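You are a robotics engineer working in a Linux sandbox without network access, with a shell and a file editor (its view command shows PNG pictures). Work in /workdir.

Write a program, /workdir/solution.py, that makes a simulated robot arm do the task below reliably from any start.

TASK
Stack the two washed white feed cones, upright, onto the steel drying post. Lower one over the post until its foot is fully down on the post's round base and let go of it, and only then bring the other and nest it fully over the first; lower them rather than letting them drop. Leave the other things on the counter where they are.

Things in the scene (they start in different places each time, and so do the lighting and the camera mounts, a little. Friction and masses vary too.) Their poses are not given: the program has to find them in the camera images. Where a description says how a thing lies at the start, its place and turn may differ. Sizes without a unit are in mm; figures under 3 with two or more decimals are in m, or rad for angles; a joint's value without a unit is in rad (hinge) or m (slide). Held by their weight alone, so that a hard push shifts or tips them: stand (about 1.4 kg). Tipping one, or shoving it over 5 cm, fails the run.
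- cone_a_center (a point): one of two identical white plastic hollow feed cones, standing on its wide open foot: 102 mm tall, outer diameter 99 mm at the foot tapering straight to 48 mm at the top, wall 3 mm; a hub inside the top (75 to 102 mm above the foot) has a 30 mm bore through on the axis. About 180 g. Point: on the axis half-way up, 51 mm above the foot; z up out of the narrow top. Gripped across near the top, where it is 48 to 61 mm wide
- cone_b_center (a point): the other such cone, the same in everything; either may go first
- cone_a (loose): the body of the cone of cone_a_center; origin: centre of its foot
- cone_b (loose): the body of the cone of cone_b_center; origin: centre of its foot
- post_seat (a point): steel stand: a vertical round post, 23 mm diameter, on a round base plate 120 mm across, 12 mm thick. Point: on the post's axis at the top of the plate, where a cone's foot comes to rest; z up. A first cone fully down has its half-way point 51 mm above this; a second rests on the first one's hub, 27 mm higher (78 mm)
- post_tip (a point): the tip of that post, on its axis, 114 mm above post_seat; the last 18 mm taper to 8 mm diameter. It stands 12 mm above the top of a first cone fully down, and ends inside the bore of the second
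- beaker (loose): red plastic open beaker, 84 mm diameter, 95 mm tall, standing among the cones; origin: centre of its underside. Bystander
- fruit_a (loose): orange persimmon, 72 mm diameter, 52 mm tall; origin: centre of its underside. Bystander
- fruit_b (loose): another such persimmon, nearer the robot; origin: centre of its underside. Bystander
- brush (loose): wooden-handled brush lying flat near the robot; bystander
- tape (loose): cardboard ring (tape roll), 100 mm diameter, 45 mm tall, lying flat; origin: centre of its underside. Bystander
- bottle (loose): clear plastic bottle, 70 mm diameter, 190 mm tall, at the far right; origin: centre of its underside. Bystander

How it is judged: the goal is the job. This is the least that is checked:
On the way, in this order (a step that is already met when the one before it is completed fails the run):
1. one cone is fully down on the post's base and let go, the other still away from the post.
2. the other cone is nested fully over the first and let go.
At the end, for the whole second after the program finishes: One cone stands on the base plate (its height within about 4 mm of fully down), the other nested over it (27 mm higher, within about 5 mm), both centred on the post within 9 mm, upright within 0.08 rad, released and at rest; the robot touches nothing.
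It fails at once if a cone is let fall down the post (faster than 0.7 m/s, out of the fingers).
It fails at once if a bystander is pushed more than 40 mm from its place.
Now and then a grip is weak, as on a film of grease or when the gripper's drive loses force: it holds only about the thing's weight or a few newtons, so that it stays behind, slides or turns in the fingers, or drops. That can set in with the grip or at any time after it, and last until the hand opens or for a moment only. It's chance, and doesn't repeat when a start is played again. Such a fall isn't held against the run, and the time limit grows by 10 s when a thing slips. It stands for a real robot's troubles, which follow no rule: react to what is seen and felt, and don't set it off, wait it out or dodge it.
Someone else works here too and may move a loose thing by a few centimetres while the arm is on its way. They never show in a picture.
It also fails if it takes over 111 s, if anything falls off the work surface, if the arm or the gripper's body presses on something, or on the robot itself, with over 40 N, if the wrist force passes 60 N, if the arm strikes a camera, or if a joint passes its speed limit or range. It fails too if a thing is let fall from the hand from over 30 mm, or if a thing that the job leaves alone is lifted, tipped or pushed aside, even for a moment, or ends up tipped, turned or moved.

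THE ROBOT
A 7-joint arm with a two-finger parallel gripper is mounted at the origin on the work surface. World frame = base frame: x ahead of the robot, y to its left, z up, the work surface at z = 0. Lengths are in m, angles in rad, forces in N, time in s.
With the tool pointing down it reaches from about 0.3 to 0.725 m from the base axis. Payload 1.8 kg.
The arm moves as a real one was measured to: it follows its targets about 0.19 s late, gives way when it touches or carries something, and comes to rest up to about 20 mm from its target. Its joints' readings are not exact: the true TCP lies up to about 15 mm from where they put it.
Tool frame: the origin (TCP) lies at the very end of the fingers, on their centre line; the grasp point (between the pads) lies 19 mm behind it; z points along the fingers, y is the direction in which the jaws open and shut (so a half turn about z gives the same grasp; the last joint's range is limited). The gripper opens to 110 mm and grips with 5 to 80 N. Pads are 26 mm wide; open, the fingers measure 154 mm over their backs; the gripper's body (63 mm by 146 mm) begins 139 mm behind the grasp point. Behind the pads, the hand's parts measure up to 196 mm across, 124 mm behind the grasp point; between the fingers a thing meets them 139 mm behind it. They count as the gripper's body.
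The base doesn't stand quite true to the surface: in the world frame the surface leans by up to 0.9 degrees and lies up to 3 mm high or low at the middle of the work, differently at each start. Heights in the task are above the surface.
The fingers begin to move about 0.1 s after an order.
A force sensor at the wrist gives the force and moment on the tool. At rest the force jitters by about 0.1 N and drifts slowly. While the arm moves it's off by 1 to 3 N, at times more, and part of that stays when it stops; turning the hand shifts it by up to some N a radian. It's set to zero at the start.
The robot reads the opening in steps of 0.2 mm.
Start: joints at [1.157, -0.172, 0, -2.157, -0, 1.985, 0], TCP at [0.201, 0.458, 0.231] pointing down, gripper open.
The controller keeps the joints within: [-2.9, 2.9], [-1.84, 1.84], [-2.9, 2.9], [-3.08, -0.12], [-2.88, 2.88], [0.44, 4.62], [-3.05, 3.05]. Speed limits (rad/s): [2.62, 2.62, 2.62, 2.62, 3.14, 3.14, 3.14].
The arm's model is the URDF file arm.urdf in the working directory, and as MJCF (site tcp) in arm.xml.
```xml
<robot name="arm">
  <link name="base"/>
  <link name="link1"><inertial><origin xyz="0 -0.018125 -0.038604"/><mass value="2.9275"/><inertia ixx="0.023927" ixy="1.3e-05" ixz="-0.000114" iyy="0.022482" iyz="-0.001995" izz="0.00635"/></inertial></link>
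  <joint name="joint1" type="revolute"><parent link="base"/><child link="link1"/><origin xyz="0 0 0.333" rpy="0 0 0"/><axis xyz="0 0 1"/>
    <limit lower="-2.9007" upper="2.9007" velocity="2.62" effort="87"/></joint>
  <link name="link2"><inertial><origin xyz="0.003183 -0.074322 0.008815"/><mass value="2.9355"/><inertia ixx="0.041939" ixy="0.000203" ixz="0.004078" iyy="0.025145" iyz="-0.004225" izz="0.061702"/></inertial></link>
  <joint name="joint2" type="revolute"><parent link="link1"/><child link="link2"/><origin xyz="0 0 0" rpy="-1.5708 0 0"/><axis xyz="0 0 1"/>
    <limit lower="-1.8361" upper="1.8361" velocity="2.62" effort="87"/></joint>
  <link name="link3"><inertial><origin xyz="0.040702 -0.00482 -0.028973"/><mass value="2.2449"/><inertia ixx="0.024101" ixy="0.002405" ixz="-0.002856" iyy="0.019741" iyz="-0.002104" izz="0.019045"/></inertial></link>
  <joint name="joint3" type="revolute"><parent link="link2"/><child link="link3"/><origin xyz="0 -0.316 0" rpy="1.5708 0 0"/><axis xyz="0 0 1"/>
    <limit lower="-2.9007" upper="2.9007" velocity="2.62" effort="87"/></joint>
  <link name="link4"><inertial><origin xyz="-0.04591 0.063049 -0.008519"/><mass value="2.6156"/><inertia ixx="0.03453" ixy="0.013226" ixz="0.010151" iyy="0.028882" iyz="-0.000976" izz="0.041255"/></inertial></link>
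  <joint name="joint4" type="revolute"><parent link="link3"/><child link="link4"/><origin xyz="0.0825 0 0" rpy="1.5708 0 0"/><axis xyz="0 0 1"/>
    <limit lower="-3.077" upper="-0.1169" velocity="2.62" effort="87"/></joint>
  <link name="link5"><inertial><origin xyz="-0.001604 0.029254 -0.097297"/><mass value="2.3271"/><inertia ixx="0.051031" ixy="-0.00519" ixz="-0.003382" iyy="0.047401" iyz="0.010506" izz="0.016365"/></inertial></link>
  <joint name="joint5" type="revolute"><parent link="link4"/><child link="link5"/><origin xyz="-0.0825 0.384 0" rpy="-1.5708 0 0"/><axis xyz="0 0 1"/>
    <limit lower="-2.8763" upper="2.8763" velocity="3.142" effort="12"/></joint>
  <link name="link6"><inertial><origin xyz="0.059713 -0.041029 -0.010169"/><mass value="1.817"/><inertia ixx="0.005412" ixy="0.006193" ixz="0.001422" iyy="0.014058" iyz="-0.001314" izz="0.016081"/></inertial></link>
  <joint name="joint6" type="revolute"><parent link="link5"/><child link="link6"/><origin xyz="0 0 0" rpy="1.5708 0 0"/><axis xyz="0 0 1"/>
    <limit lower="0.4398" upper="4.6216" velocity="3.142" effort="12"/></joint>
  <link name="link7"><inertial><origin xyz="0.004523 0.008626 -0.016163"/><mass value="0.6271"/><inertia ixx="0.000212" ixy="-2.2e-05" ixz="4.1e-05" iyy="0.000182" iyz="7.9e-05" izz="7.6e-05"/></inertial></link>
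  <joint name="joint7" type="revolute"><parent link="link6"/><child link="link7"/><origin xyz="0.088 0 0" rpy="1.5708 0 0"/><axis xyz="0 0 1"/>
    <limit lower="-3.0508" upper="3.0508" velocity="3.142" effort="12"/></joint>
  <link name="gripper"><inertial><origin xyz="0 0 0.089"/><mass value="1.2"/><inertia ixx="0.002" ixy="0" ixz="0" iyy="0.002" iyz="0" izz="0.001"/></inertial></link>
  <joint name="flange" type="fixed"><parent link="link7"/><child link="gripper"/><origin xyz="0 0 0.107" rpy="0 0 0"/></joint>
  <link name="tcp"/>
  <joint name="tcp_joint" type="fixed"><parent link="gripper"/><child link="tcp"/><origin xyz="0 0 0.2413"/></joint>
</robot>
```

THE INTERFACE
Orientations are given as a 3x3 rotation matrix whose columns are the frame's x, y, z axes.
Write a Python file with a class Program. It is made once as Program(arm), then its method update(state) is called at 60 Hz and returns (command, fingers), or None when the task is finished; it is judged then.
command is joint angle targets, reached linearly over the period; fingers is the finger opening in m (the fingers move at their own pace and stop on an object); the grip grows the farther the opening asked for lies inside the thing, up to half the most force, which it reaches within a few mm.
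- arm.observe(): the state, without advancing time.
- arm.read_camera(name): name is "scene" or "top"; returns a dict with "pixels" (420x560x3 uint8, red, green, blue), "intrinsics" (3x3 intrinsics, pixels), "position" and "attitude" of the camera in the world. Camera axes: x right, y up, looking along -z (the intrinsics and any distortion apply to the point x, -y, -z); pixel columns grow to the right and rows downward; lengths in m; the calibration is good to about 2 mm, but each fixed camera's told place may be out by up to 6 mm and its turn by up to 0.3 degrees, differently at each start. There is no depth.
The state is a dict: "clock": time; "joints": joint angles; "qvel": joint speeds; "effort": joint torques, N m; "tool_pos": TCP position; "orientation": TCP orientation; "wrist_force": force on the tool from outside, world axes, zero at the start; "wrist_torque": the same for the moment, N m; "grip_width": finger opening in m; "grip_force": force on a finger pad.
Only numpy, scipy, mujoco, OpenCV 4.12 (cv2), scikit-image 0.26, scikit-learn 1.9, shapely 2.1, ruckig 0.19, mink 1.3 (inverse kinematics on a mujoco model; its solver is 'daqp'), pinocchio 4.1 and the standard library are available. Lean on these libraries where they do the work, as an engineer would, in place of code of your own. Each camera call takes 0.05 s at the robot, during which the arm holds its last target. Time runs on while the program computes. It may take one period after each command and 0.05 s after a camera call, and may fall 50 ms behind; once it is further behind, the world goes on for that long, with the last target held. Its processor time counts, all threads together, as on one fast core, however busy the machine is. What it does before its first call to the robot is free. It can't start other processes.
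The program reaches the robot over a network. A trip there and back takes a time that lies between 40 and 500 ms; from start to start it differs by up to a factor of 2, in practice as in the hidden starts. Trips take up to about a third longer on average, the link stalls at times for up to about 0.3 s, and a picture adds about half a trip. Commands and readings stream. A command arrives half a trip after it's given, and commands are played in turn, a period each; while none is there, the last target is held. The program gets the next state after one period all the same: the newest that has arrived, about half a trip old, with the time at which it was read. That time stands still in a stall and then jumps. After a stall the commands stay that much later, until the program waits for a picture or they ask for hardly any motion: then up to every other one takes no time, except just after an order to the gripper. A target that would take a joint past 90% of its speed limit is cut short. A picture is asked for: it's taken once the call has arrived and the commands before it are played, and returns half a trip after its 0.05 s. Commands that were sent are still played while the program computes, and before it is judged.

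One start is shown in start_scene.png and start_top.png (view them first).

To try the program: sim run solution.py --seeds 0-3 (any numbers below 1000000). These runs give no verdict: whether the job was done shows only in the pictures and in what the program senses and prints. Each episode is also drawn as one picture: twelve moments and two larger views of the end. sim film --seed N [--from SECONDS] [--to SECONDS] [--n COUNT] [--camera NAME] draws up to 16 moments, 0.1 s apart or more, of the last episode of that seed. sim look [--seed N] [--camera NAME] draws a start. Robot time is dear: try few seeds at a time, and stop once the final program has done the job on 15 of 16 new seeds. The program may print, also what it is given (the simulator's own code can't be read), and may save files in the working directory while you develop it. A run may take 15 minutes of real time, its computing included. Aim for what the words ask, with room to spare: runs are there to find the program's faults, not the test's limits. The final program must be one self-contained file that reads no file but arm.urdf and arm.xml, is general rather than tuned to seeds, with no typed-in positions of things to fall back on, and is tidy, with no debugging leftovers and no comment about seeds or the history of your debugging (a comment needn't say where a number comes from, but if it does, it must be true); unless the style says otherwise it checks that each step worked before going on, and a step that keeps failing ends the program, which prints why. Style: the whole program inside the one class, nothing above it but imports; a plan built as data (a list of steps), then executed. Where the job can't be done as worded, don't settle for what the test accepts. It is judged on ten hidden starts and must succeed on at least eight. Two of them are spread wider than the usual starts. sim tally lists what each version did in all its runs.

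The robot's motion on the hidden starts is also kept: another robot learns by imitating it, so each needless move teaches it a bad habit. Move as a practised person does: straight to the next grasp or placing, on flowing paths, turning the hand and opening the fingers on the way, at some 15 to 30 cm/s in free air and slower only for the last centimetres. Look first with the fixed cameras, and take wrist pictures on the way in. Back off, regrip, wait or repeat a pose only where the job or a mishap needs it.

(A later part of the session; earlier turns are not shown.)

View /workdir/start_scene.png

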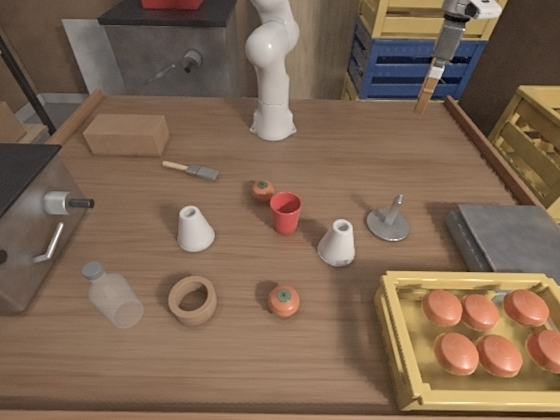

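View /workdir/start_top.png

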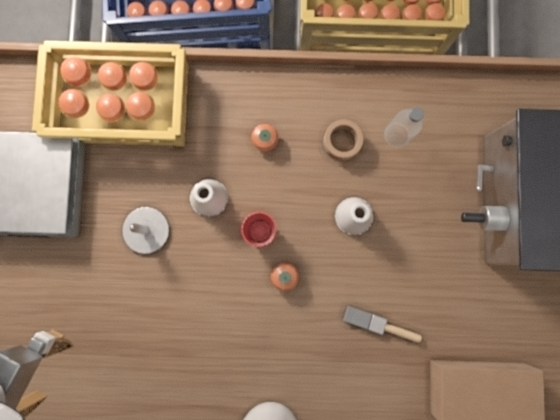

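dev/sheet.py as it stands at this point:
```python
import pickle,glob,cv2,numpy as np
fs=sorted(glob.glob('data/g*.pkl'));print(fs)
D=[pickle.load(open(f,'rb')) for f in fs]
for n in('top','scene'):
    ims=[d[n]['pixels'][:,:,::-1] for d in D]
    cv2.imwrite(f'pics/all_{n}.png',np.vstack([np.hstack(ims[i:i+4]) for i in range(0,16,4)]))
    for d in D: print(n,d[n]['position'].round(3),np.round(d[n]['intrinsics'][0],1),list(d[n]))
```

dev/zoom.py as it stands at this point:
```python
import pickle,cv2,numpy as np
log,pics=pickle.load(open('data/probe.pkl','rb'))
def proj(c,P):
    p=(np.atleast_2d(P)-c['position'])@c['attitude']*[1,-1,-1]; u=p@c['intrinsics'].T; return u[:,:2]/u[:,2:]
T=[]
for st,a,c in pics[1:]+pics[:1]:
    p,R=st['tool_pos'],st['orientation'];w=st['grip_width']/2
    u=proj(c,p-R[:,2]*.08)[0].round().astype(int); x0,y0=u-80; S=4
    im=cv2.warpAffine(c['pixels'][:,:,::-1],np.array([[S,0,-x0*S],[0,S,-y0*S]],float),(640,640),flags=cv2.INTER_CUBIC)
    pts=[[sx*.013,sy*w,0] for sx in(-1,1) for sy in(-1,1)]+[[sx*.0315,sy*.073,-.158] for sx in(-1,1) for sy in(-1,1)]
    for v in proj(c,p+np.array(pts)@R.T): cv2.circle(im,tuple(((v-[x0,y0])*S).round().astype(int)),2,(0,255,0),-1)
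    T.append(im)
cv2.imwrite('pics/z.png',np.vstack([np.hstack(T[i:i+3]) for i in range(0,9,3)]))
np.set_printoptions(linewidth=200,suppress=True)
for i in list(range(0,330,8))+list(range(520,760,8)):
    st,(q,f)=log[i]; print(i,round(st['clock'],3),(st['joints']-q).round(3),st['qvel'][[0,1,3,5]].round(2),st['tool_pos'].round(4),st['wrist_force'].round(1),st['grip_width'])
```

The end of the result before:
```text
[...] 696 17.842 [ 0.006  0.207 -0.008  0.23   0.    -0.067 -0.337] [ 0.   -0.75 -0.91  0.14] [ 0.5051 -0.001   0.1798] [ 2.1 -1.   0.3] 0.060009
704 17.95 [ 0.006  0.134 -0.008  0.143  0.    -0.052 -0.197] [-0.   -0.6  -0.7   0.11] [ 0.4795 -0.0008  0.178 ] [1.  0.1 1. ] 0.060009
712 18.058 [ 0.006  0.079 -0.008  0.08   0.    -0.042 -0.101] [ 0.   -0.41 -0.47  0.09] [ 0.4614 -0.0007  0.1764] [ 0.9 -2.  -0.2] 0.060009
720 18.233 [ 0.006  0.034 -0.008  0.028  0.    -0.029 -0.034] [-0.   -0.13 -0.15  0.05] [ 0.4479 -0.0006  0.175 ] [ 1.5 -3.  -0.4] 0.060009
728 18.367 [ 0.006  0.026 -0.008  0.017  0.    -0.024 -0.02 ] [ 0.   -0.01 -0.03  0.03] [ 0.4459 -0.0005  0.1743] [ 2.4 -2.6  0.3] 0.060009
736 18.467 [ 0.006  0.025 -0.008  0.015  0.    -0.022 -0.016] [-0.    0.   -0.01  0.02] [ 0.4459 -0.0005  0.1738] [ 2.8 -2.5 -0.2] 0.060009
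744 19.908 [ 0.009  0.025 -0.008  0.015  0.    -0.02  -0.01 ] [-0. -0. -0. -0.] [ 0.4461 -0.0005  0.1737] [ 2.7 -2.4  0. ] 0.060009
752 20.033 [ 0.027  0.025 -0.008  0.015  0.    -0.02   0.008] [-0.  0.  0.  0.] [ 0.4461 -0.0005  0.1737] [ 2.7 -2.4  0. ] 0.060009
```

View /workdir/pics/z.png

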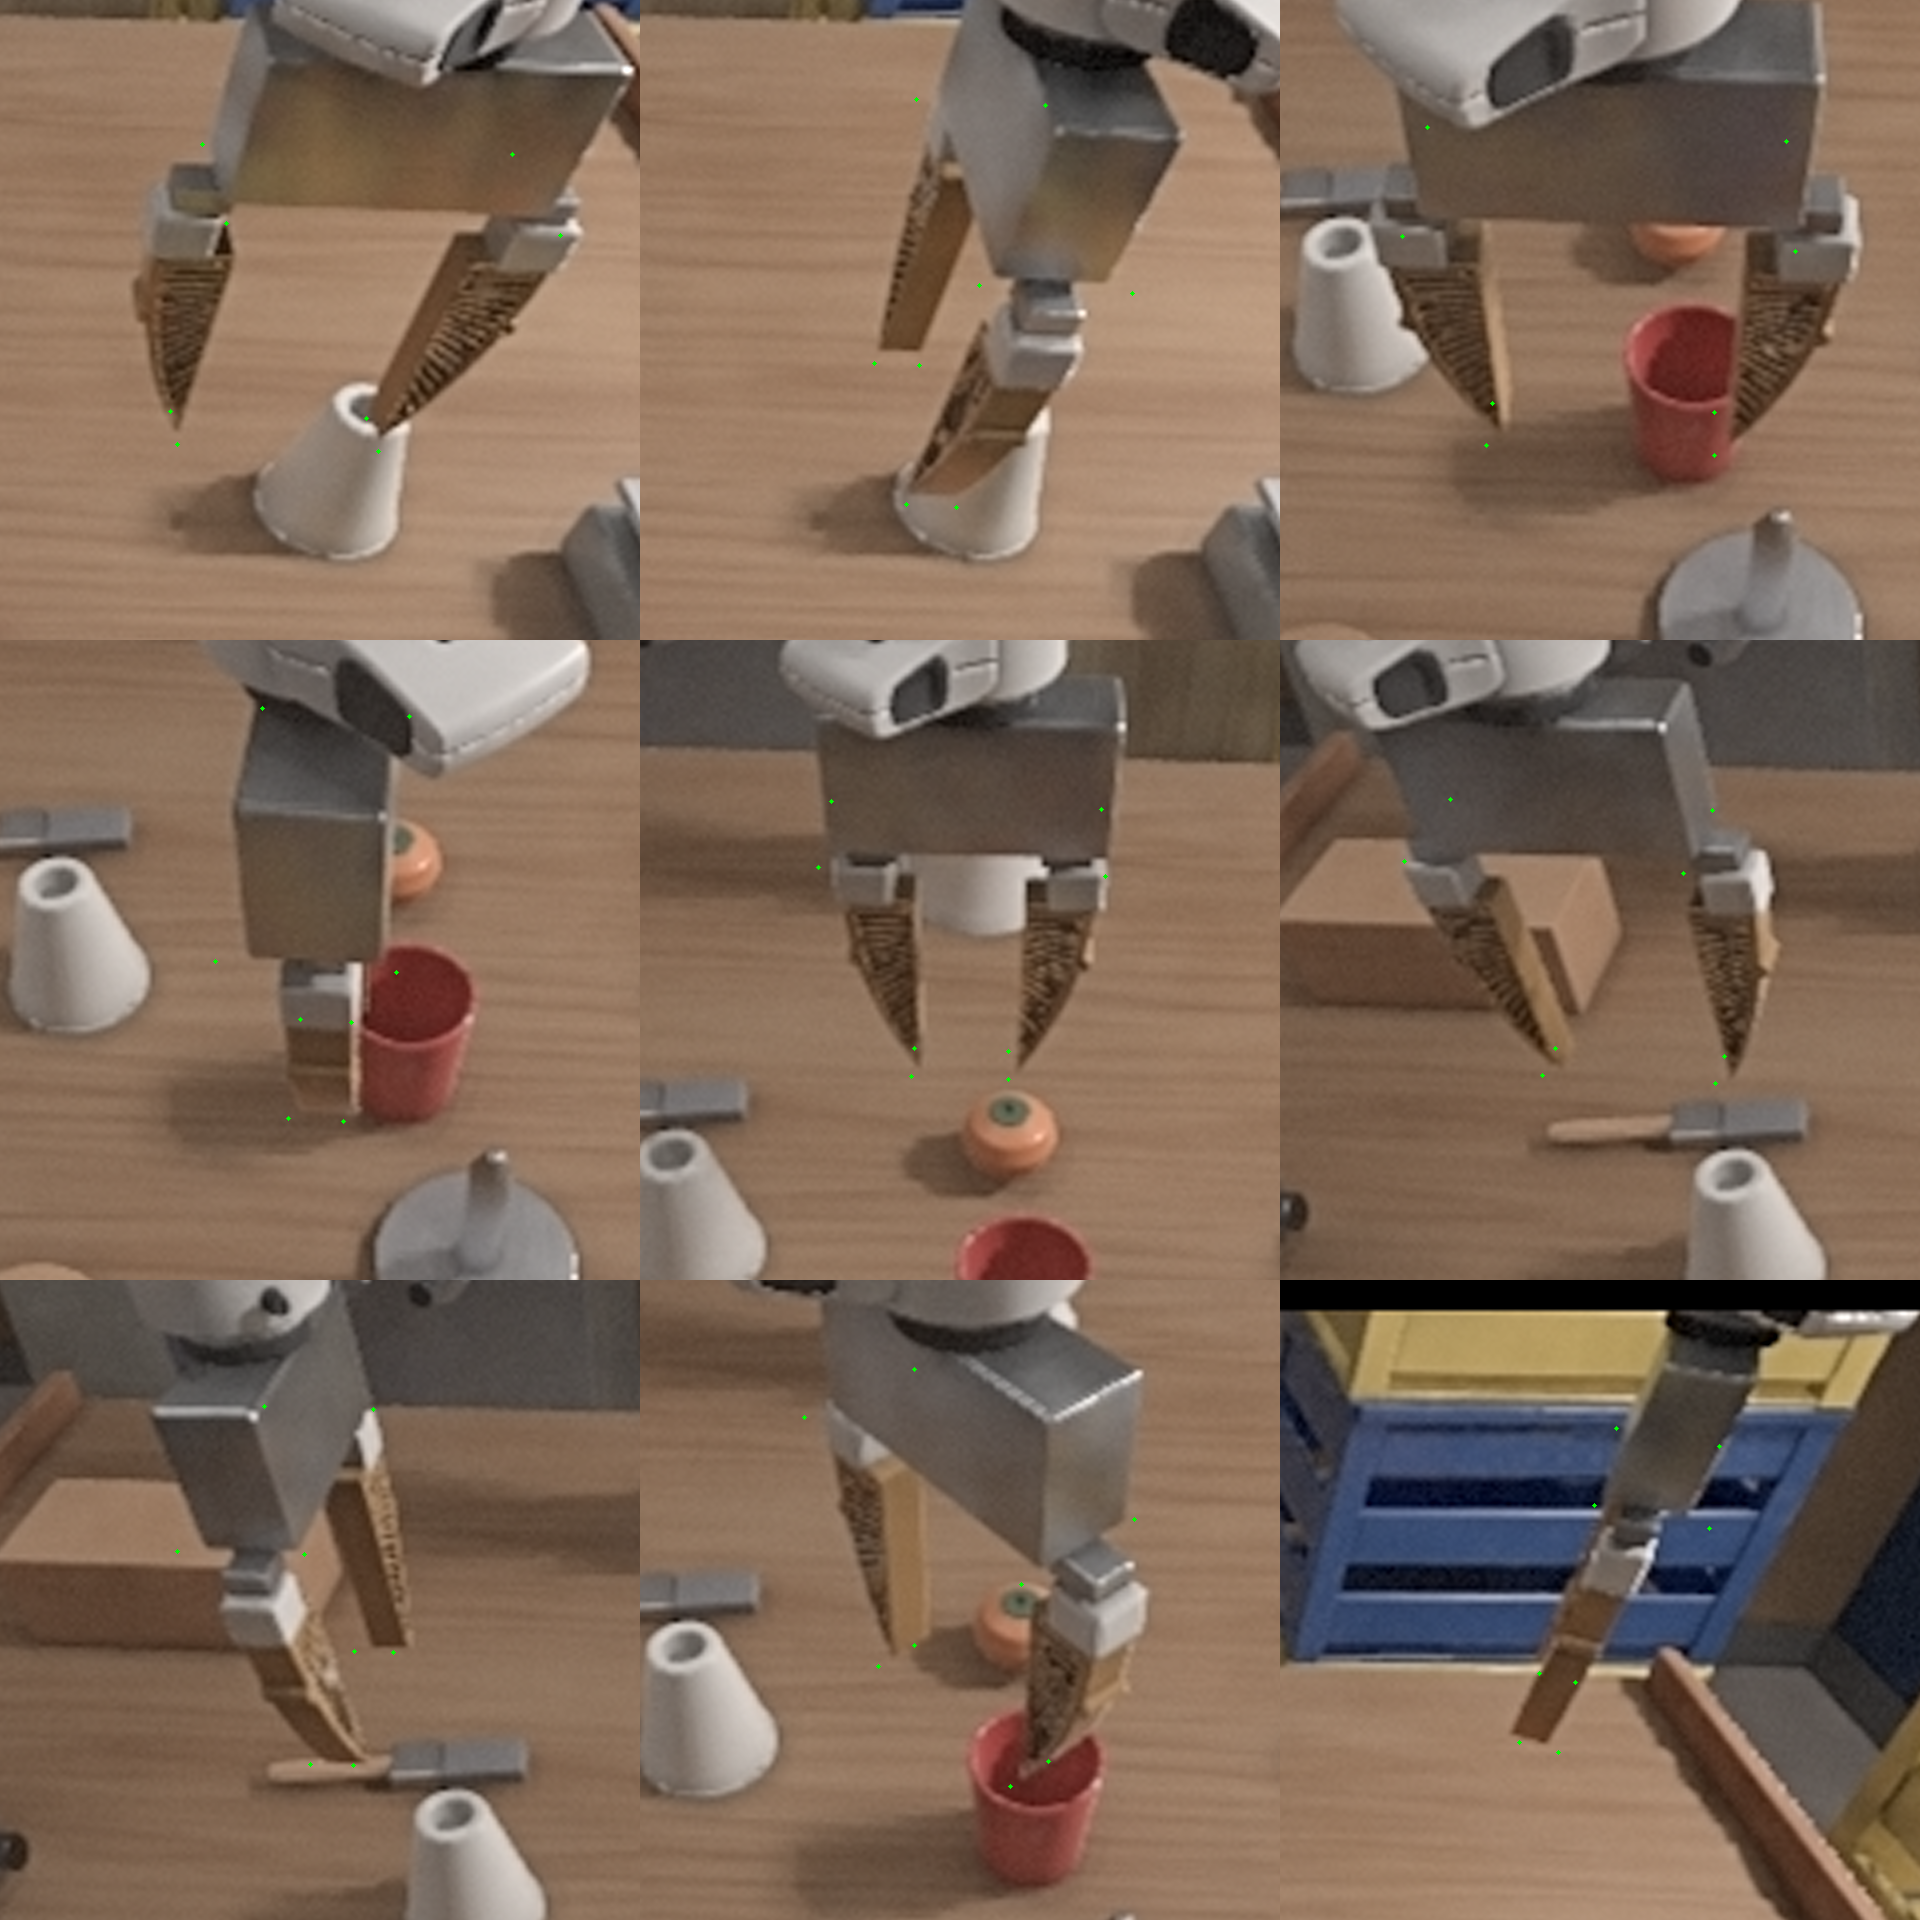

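```bash
cd /workdir; cat > dev/z2.py <<'E'
import pickle,glob,cv2,numpy as np
D=[pickle.load(open(f,'rb')) for f in sorted(glob.glob('data/g*.pkl'))]
def crop(i,n,x,y,w=150,h=100,S=6): return cv2.resize(D[i][n]['pixels'][y:y+h,x:x+w,::-1],None,fx=S,fy=S,interpolation=cv2.INTER_CUBIC)
cv2.imwrite('pics/z.png',np.vstack([np.hstack([crop(2,'scene',230,190),crop(2,'top',180,140)]),np.hstack([crop(7,'scene',240,165),crop(7,'top',160,180)]),np.hstack([crop(9,'scene',290,190),crop(9,'top',120,160)])]))
E
python dev/z2.py
cat > dev/sysid.py <<'E'
import pickle,numpy as np,mujoco,sys
from scipy.optimize import least_squares
from scipy.signal import savgol_filter
np.set_printoptions(linewidth=200,suppress=True,precision=3)
log,pics=pickle.load(open('data/probe.pkl','rb'))
m=mujoco.MjModel.from_xml_path('arm.xml');d=mujoco.MjData(m)
t=np.array([l[0]['clock'] for l in log]);Q=np.array([l[0]['joints'] for l in log]);V=np.array([l[0]['qvel'] for l in log]);C=np.array([l[1][0] for l in log]);E=np.array([l[0]['effort'] for l in log])
br=[1]+[i for i in range(3,len(t)) if t[i]-t[i-1]>.9]+[len(t)]
print(br)
rows=[]
def build(delay):
    rows=[]
    for a,b in zip(br[:-1],br[1:]):
        t0=np.max(t[a:b]-np.arange(b-a)/60)
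        tc=t0+np.arange(b-a)/60+delay
        tt=np.arange(t[a],t[b-1],1/60); ut,ix=np.unique(t[a:b],return_index=True)
        I=lambda X,T=ut:np.array([np.interp(tt,T,X[:,j]) for j in range(7)]).T
        q=I(Q[a:b][ix]);v=I(V[a:b][ix]);c=I(C[a:b],tc);e=I(E[a:b][ix]);acc=savgol_filter(v,11,2,deriv=1,delta=1/60,axis=0)
        for k in range(0,len(tt),2):
            d.qpos[:]=q[k];d.qvel[:]=v[k];d.qacc[:]=acc[k];mujoco.mj_kinematics(m,d);mujoco.mj_comPos(m,d);mujoco.mj_comVel(m,d)
            J=np.zeros((6,7));mujoco.mj_jac(m,d,J[:3],J[3:],d.xpos[-1],m.nbody-1)
            tau=np.zeros(7);mujoco.mj_rne(m,d,1,tau);g=np.zeros(7);d.qvel[:]=0;mujoco.mj_comVel(m,d);mujoco.mj_rne(m,d,0,g)
            rows.append((J,c[k]-q[k],v[k],tau-g+m.dof_armature*acc[k],g,e[k],d.site_xpos[0]-d.xpos[-1]))
    return [np.array(x) for x in zip(*rows)]
for delay in (.2,.24,.26,.28,.3,.32,.36):
    J,e,v,tau,g,eff,r=build(delay); mask=abs(v)>.03
    def res(p):
        Kq=np.array([40,30,50,25,35,25,10.]);Dq=p[:7];Kx=np.repeat(p[7:9],3);Dx=np.repeat(p[9:11],3);f=p[11:18]
        Jt=J.copy(); Jt[:,:3]+=np.cross(J[:,3:].transpose(0,2,1),r[:,None]*p[25]).transpose(0,2,1)
        F=Kx*np.einsum('nij,nj->ni',Jt,e)-Dx*np.einsum('nij,nj->ni',Jt,v)
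        return (Kq*e-Dq*v+np.einsum('nij,ni->nj',Jt,F)-f*np.sign(v)-tau-p[18:25])[mask]
    s=least_squares(res,[4,6,5,5,3,2,1,750,15,37,2]+[.5]*7+[0]*7+[0],loss='soft_l1',f_scale=.2)
    print(delay,s.fun.std().round(3),s.x)
E
python dev/sysid.py
```

View /workdir/pics/z.png

```text
[1, 203, 325, 480, 602, 738, 881, 1003, 1161]
0.2 1.26 [ 12.595   9.214  24.104  10.102  15.85    6.911   3.615 -44.663  -9.226 -16.517  -3.344   1.004   0.868   7.794   0.552  55.605   0.454   0.055  -0.073   0.187  -8.331   0.014  -6.101  -0.33
   0.024  -2.267]
0.24 1.087 [ 11.881   9.028  -9.256   9.672   6.7     7.526   3.396 -36.46   -9.142 -13.271  -3.104   1.      0.832 -12.628   0.591  -8.548   0.36    0.046  -0.021   0.153  -7.179   0.024  -7.892  -0.353
   0.027  -2.514]
0.26 0.984 [11.613  8.279  6.156 10.347  0.853  5.906  3.331  3.85  -9.321 -0.231 -3.11   1.085  1.224  2.89   0.162  6.172  0.726  0.04   0.227 -0.602  0.562  0.744 -2.772 -0.035  0.03   9.522]
0.28 0.914 [ 10.986   8.781 -26.577   9.123  35.373   8.188   3.157 -25.989  -9.034  -9.339  -2.842   1.004   0.797 -13.145   0.639 -17.724   0.264   0.037   0.041   0.107   2.343   0.039  19.992  -0.381
   0.03   -2.946]
0.3 0.83 [ 10.464   8.635  13.261   8.798  41.669   8.552   3.031 -19.845  -8.97   -7.149  -2.704   1.011   0.784   9.836   0.665  27.62    0.216   0.033   0.074   0.077  -4.003   0.048 -13.266  -0.395
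   0.032  -3.321]
0.32 0.747 [  9.89    8.474   5.773   8.437  -0.012   8.965   2.9   -13.239  -8.897  -4.875  -2.562   1.019   0.778   2.467   0.69    0.899   0.17    0.029   0.109   0.04    2.971   0.059   2.596  -0.409
   0.034  -3.944]
0.36 0.597 [  9.065   7.707  42.045   8.357 -11.046   6.781   2.587  26.116  -8.898   4.195  -2.274   1.065   0.909  -2.602   0.541  -7.648   0.419   0.014   0.327  -0.447 -15.195   0.552  16.791  -0.103
   0.038   2.19 ]
```

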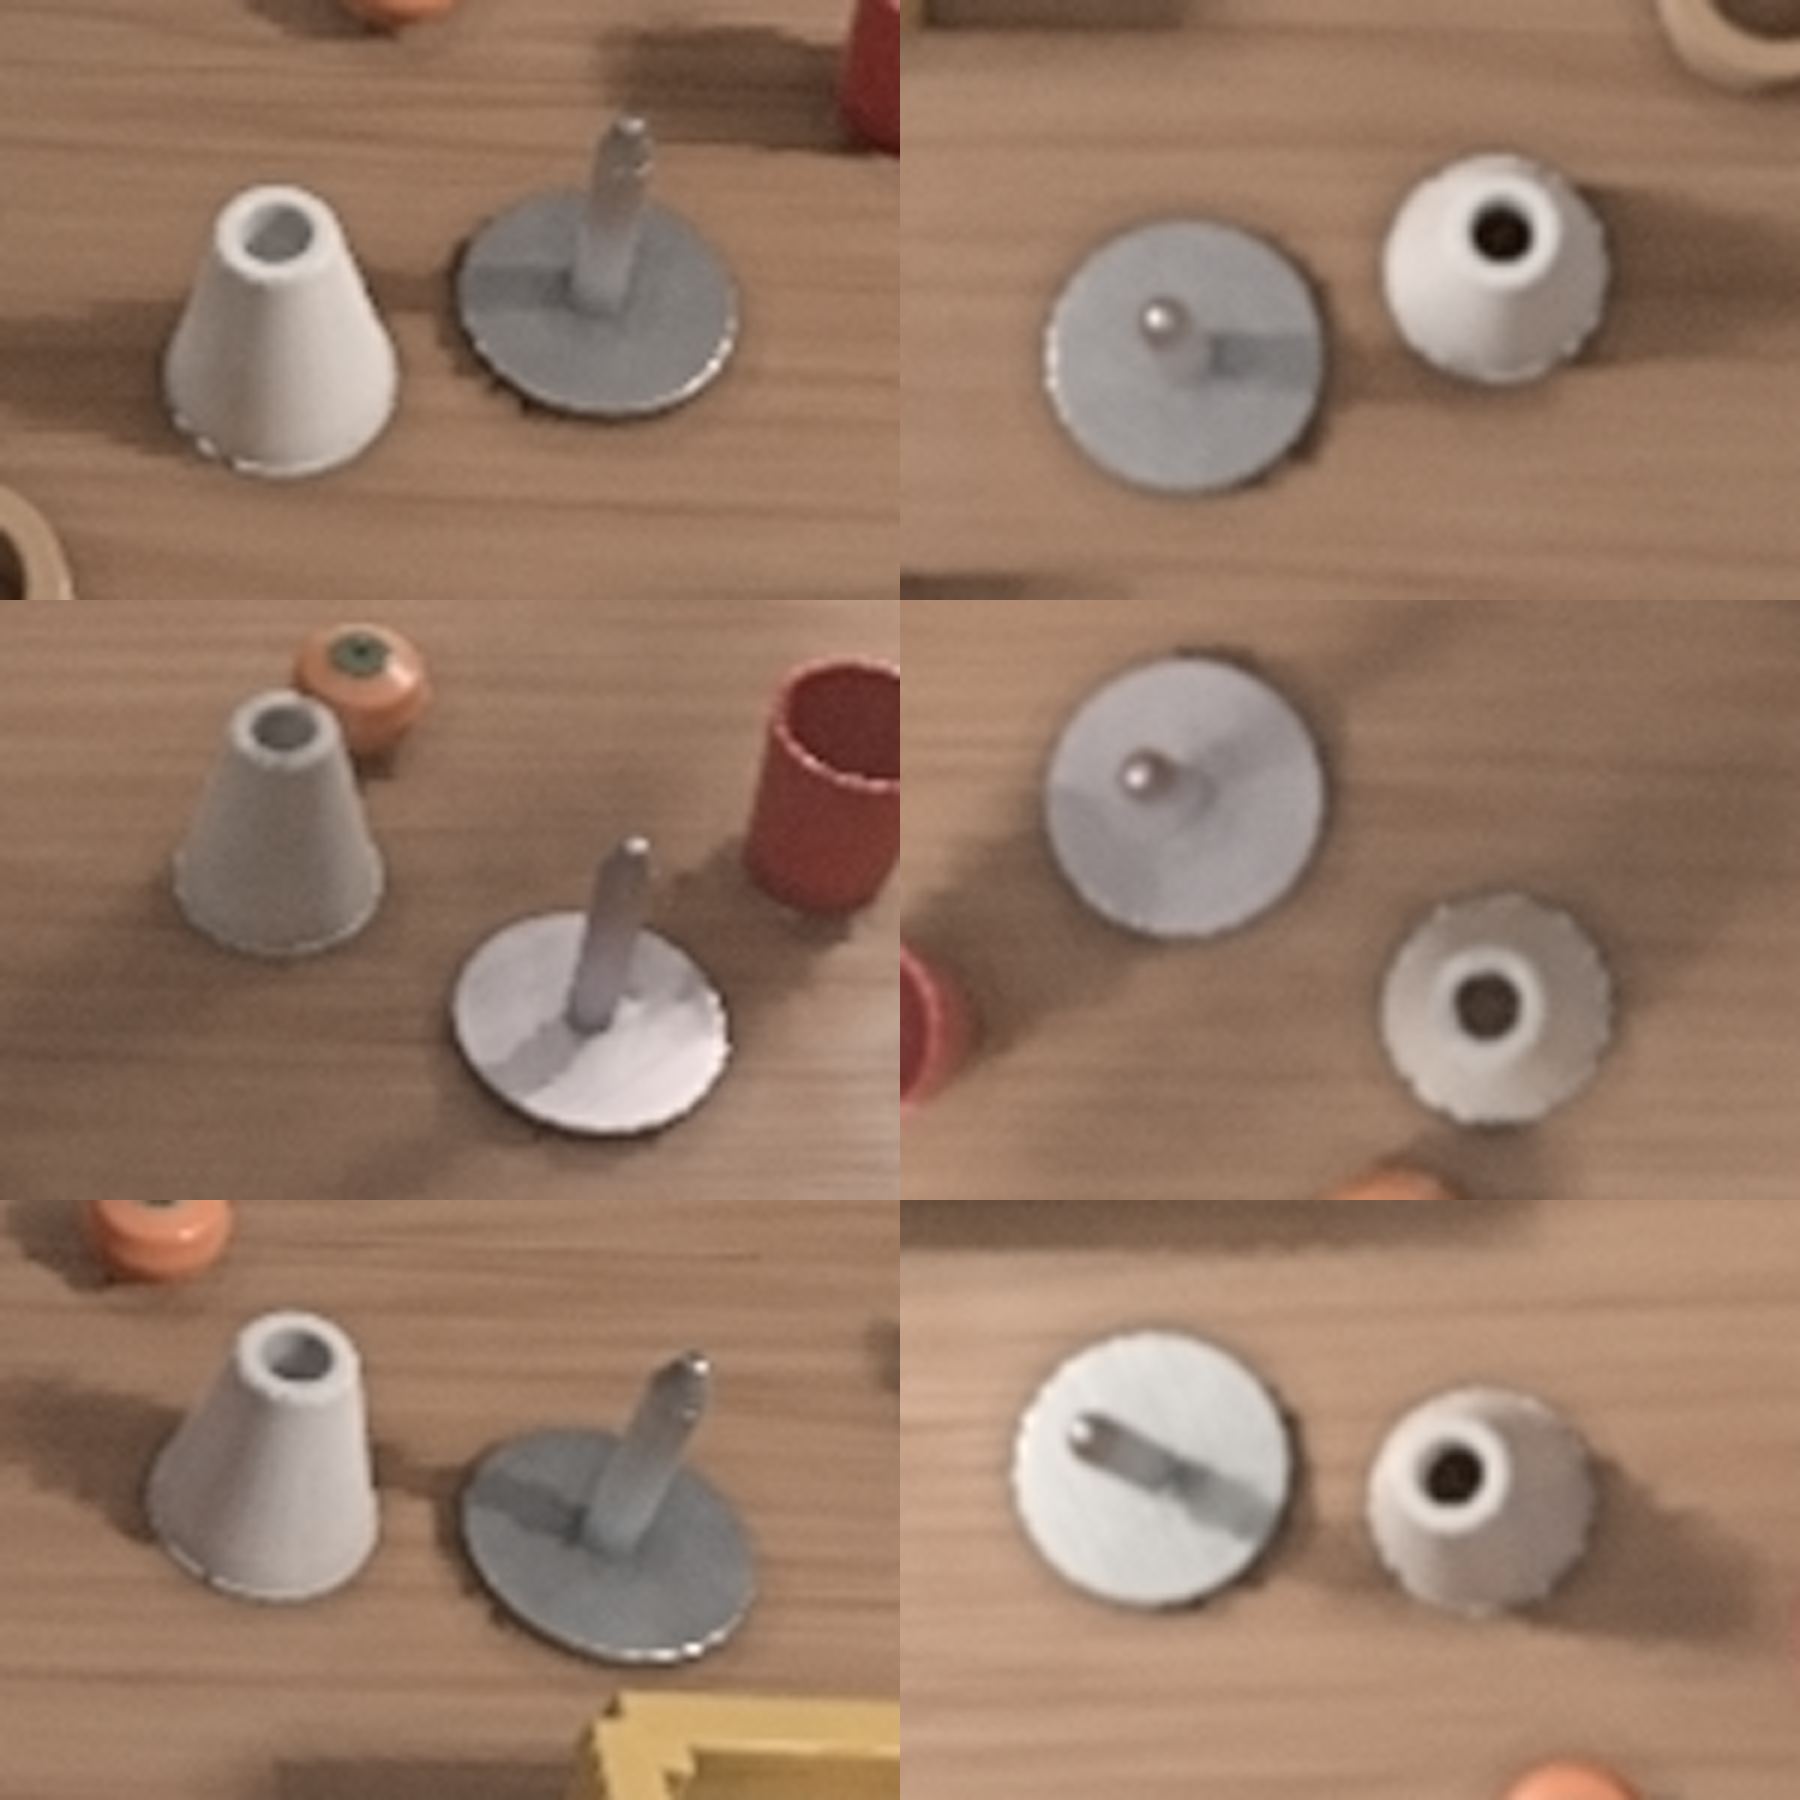

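```bash
cd /workdir; python - <<'E'
src=open('dev/sysid.py').read().split('for delay in')[0]
exec(src)
for delay in (.3,.35,.4,.45,.5,.55):
    J,e,v,tau,g,eff,r=build(delay); mask=abs(v)>.03
    out=[]
    for j in (0,1,3,5,6):
        k=mask[:,j];A=np.c_[v[k,j],np.sign(v[k,j]),np.ones(k.sum()),tau[k,j]];x=np.linalg.lstsq(A,e[k,j],rcond=None)[0];out.append((j,x.round(3).tolist(),(A@x-e[k,j]).std().round(4).item()))
    print(delay,out)
for j in (0,1,3,5,6):
    k=mask[:,j];A=np.c_[v[k,j],np.sign(v[k,j]),np.ones(k.sum())];y=(eff-g-tau)[k,j];x=np.linalg.lstsq(A,y,rcond=None)[0];print(j,x,(A@x-y).std())
for i in br[1:]:
    i-=3
    d.qpos[:]=Q[i];d.qvel[:]=0;mujoco.mj_forward(m,d)
    print(C[i]-Q[i],E[i-10:i].mean(0)-d.qfrc_bias)
for a,b in zip(br[:-1],br[1:]): x=t[a:b]-np.arange(b-a)/60;print(t[a]-t[a-1],(x-x.max())[::15])
E
```

```text
[1, 203, 325, 480, 602, 738, 881, 1003, 1161]
0.3 [(0, [0.258, 0.033, 0.009, 0.03], 0.0126), (1, [0.256, 0.06, -0.022, 0.06], 0.0154), (3, [0.293, 0.072, -0.011, 0.187], 0.033), (5, [0.454, 0.014, -0.011, -0.073], 0.0156), (6, [0.307, 0.049, 0.011, 1.485], 0.1007)]
0.35 [(0, [0.234, 0.027, 0.01, 0.023], 0.0103), (1, [0.249, 0.048, -0.018, 0.048], 0.0128), (3, [0.28, 0.058, -0.004, 0.148], 0.027), (5, [0.434, 0.013, -0.01, -0.046], 0.013), (6, [0.281, 0.035, 0.011, 1.139], 0.0881)]
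0.4 [(0, [0.203, 0.022, 0.011, 0.016], 0.0087), (1, [0.235, 0.038, -0.014, 0.036], 0.0106), (3, [0.261, 0.045, 0.001, 0.109], 0.0215), (5, [0.406, 0.012, -0.01, -0.017], 0.0106), (6, [0.25, 0.025, 0.01, 0.81], 0.0791)]
0.45 [(0, [0.168, 0.018, 0.011, 0.011], 0.0077), (1, [0.214, 0.029, -0.01, 0.026], 0.0091), (3, [0.234, 0.034, 0.006, 0.073], 0.017), (5, [0.371, 0.011, -0.009, 0.012], 0.0085), (6, [0.214, 0.016, 0.01, 0.51], 0.0734)]
0.5 [(0, [0.128, 0.016, 0.012, 0.007], 0.0072), (1, [0.185, 0.022, -0.008, 0.016], 0.0083), (3, [0.2, 0.026, 0.009, 0.041], 0.0137), (5, [0.328, 0.011, -0.008, 0.041], 0.007), (6, [0.172, 0.011, 0.011, 0.25], 0.0705)]
0.55 [(0, [0.084, 0.014, 0.012, 0.003], 0.0069), (1, [0.149, 0.017, -0.006, 0.008], 0.0081), (3, [0.161, 0.02, 0.012, 0.014], 0.0121), (5, [0.276, 0.011, -0.008, 0.067], 0.0062), (6, [0.127, 0.008, 0.011, 0.043], 0.0694)]
0 [ 0.452  0.748 -0.1  ] 0.14005823232360648
1 [ 0.248  1.048 -2.377] 0.280092039903051
3 [0.061 0.889 1.66 ] 0.054345461317992866
5 [-0.268  0.614  0.371] 0.029248774184172256
6 [0.021 0.383 0.006] 0.07107774569487961
[-0.008  0.009  0.01   0.033 -0.    -0.025  0.014] [-0.454 -1.588  0.453  2.511  0.131 -0.246  0.356]
[-0.008  0.009  0.01   0.033 -0.    -0.025 -0.022] [-0.129 -1.551  0.767  2.511 -0.055 -0.235 -0.334]
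[-0.006  0.012  0.01   0.039 -0.    -0.027  0.016] [-0.172 -1.809  0.72   2.632  0.186 -0.239  0.359]
[-0.006  0.012  0.008  0.038 -0.    -0.026 -0.021] [-0.159 -1.591  0.647  2.612  0.004 -0.242 -0.337]
[-0.006 -0.025  0.008 -0.015 -0.     0.022  0.016] [-0.411 -2.42   0.158  0.892  0.052  0.983  0.348]
[-0.009  0.005  0.008  0.023 -0.    -0.006 -0.018] [-0.327 -1.26   0.385  2.436 -0.141  0.451 -0.369]
[-0.009  0.005  0.008  0.023 -0.    -0.006  0.03 ] [-0.672 -1.23   0.078  2.442  0.04   0.46   0.238]
[ 0.007  0.011 -0.005  0.037 -0.    -0.027 -0.019] [ 0.295 -1.462 -0.117  2.381 -0.093 -0.242 -0.345]
1.1 [-0.017 -0.033 -0.017 -0.033 -0.008 -0.017 -0.05  -0.05  -0.    -0.008 -0.008 -0.    -0.    -0.008]
1.2916999999999996 [-0.008 -0.017 -0.    -0.017 -0.    -0.008 -0.    -0.008 -0.042]
1.2917000000000005 [-0.033 -0.008 -0.    -0.008 -0.008 -0.017 -0.017 -0.05  -0.    -0.042 -0.008]
1.3416999999999994 [-0.    -0.    -0.008 -0.    -0.042 -0.008 -0.    -0.008 -0.008]
1.3084000000000007 [-0.008 -0.025 -0.008 -0.008 -0.008 -0.017 -0.    -0.033 -0.008 -0.05 ]
1.3166999999999973 [-0.025  0.    -0.008  0.    -0.025 -0.008  0.    -0.025 -0.05  -0.017]
1.3167000000000009 [-0.008 -0.008 -0.025 -0.167 -0.017 -0.    -0.008 -0.033 -0.008]
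1.308399999999999 [-0.    -0.125 -0.025 -0.008 -0.008 -0.    -0.025 -0.125 -0.    -0.05  -0.033]
```

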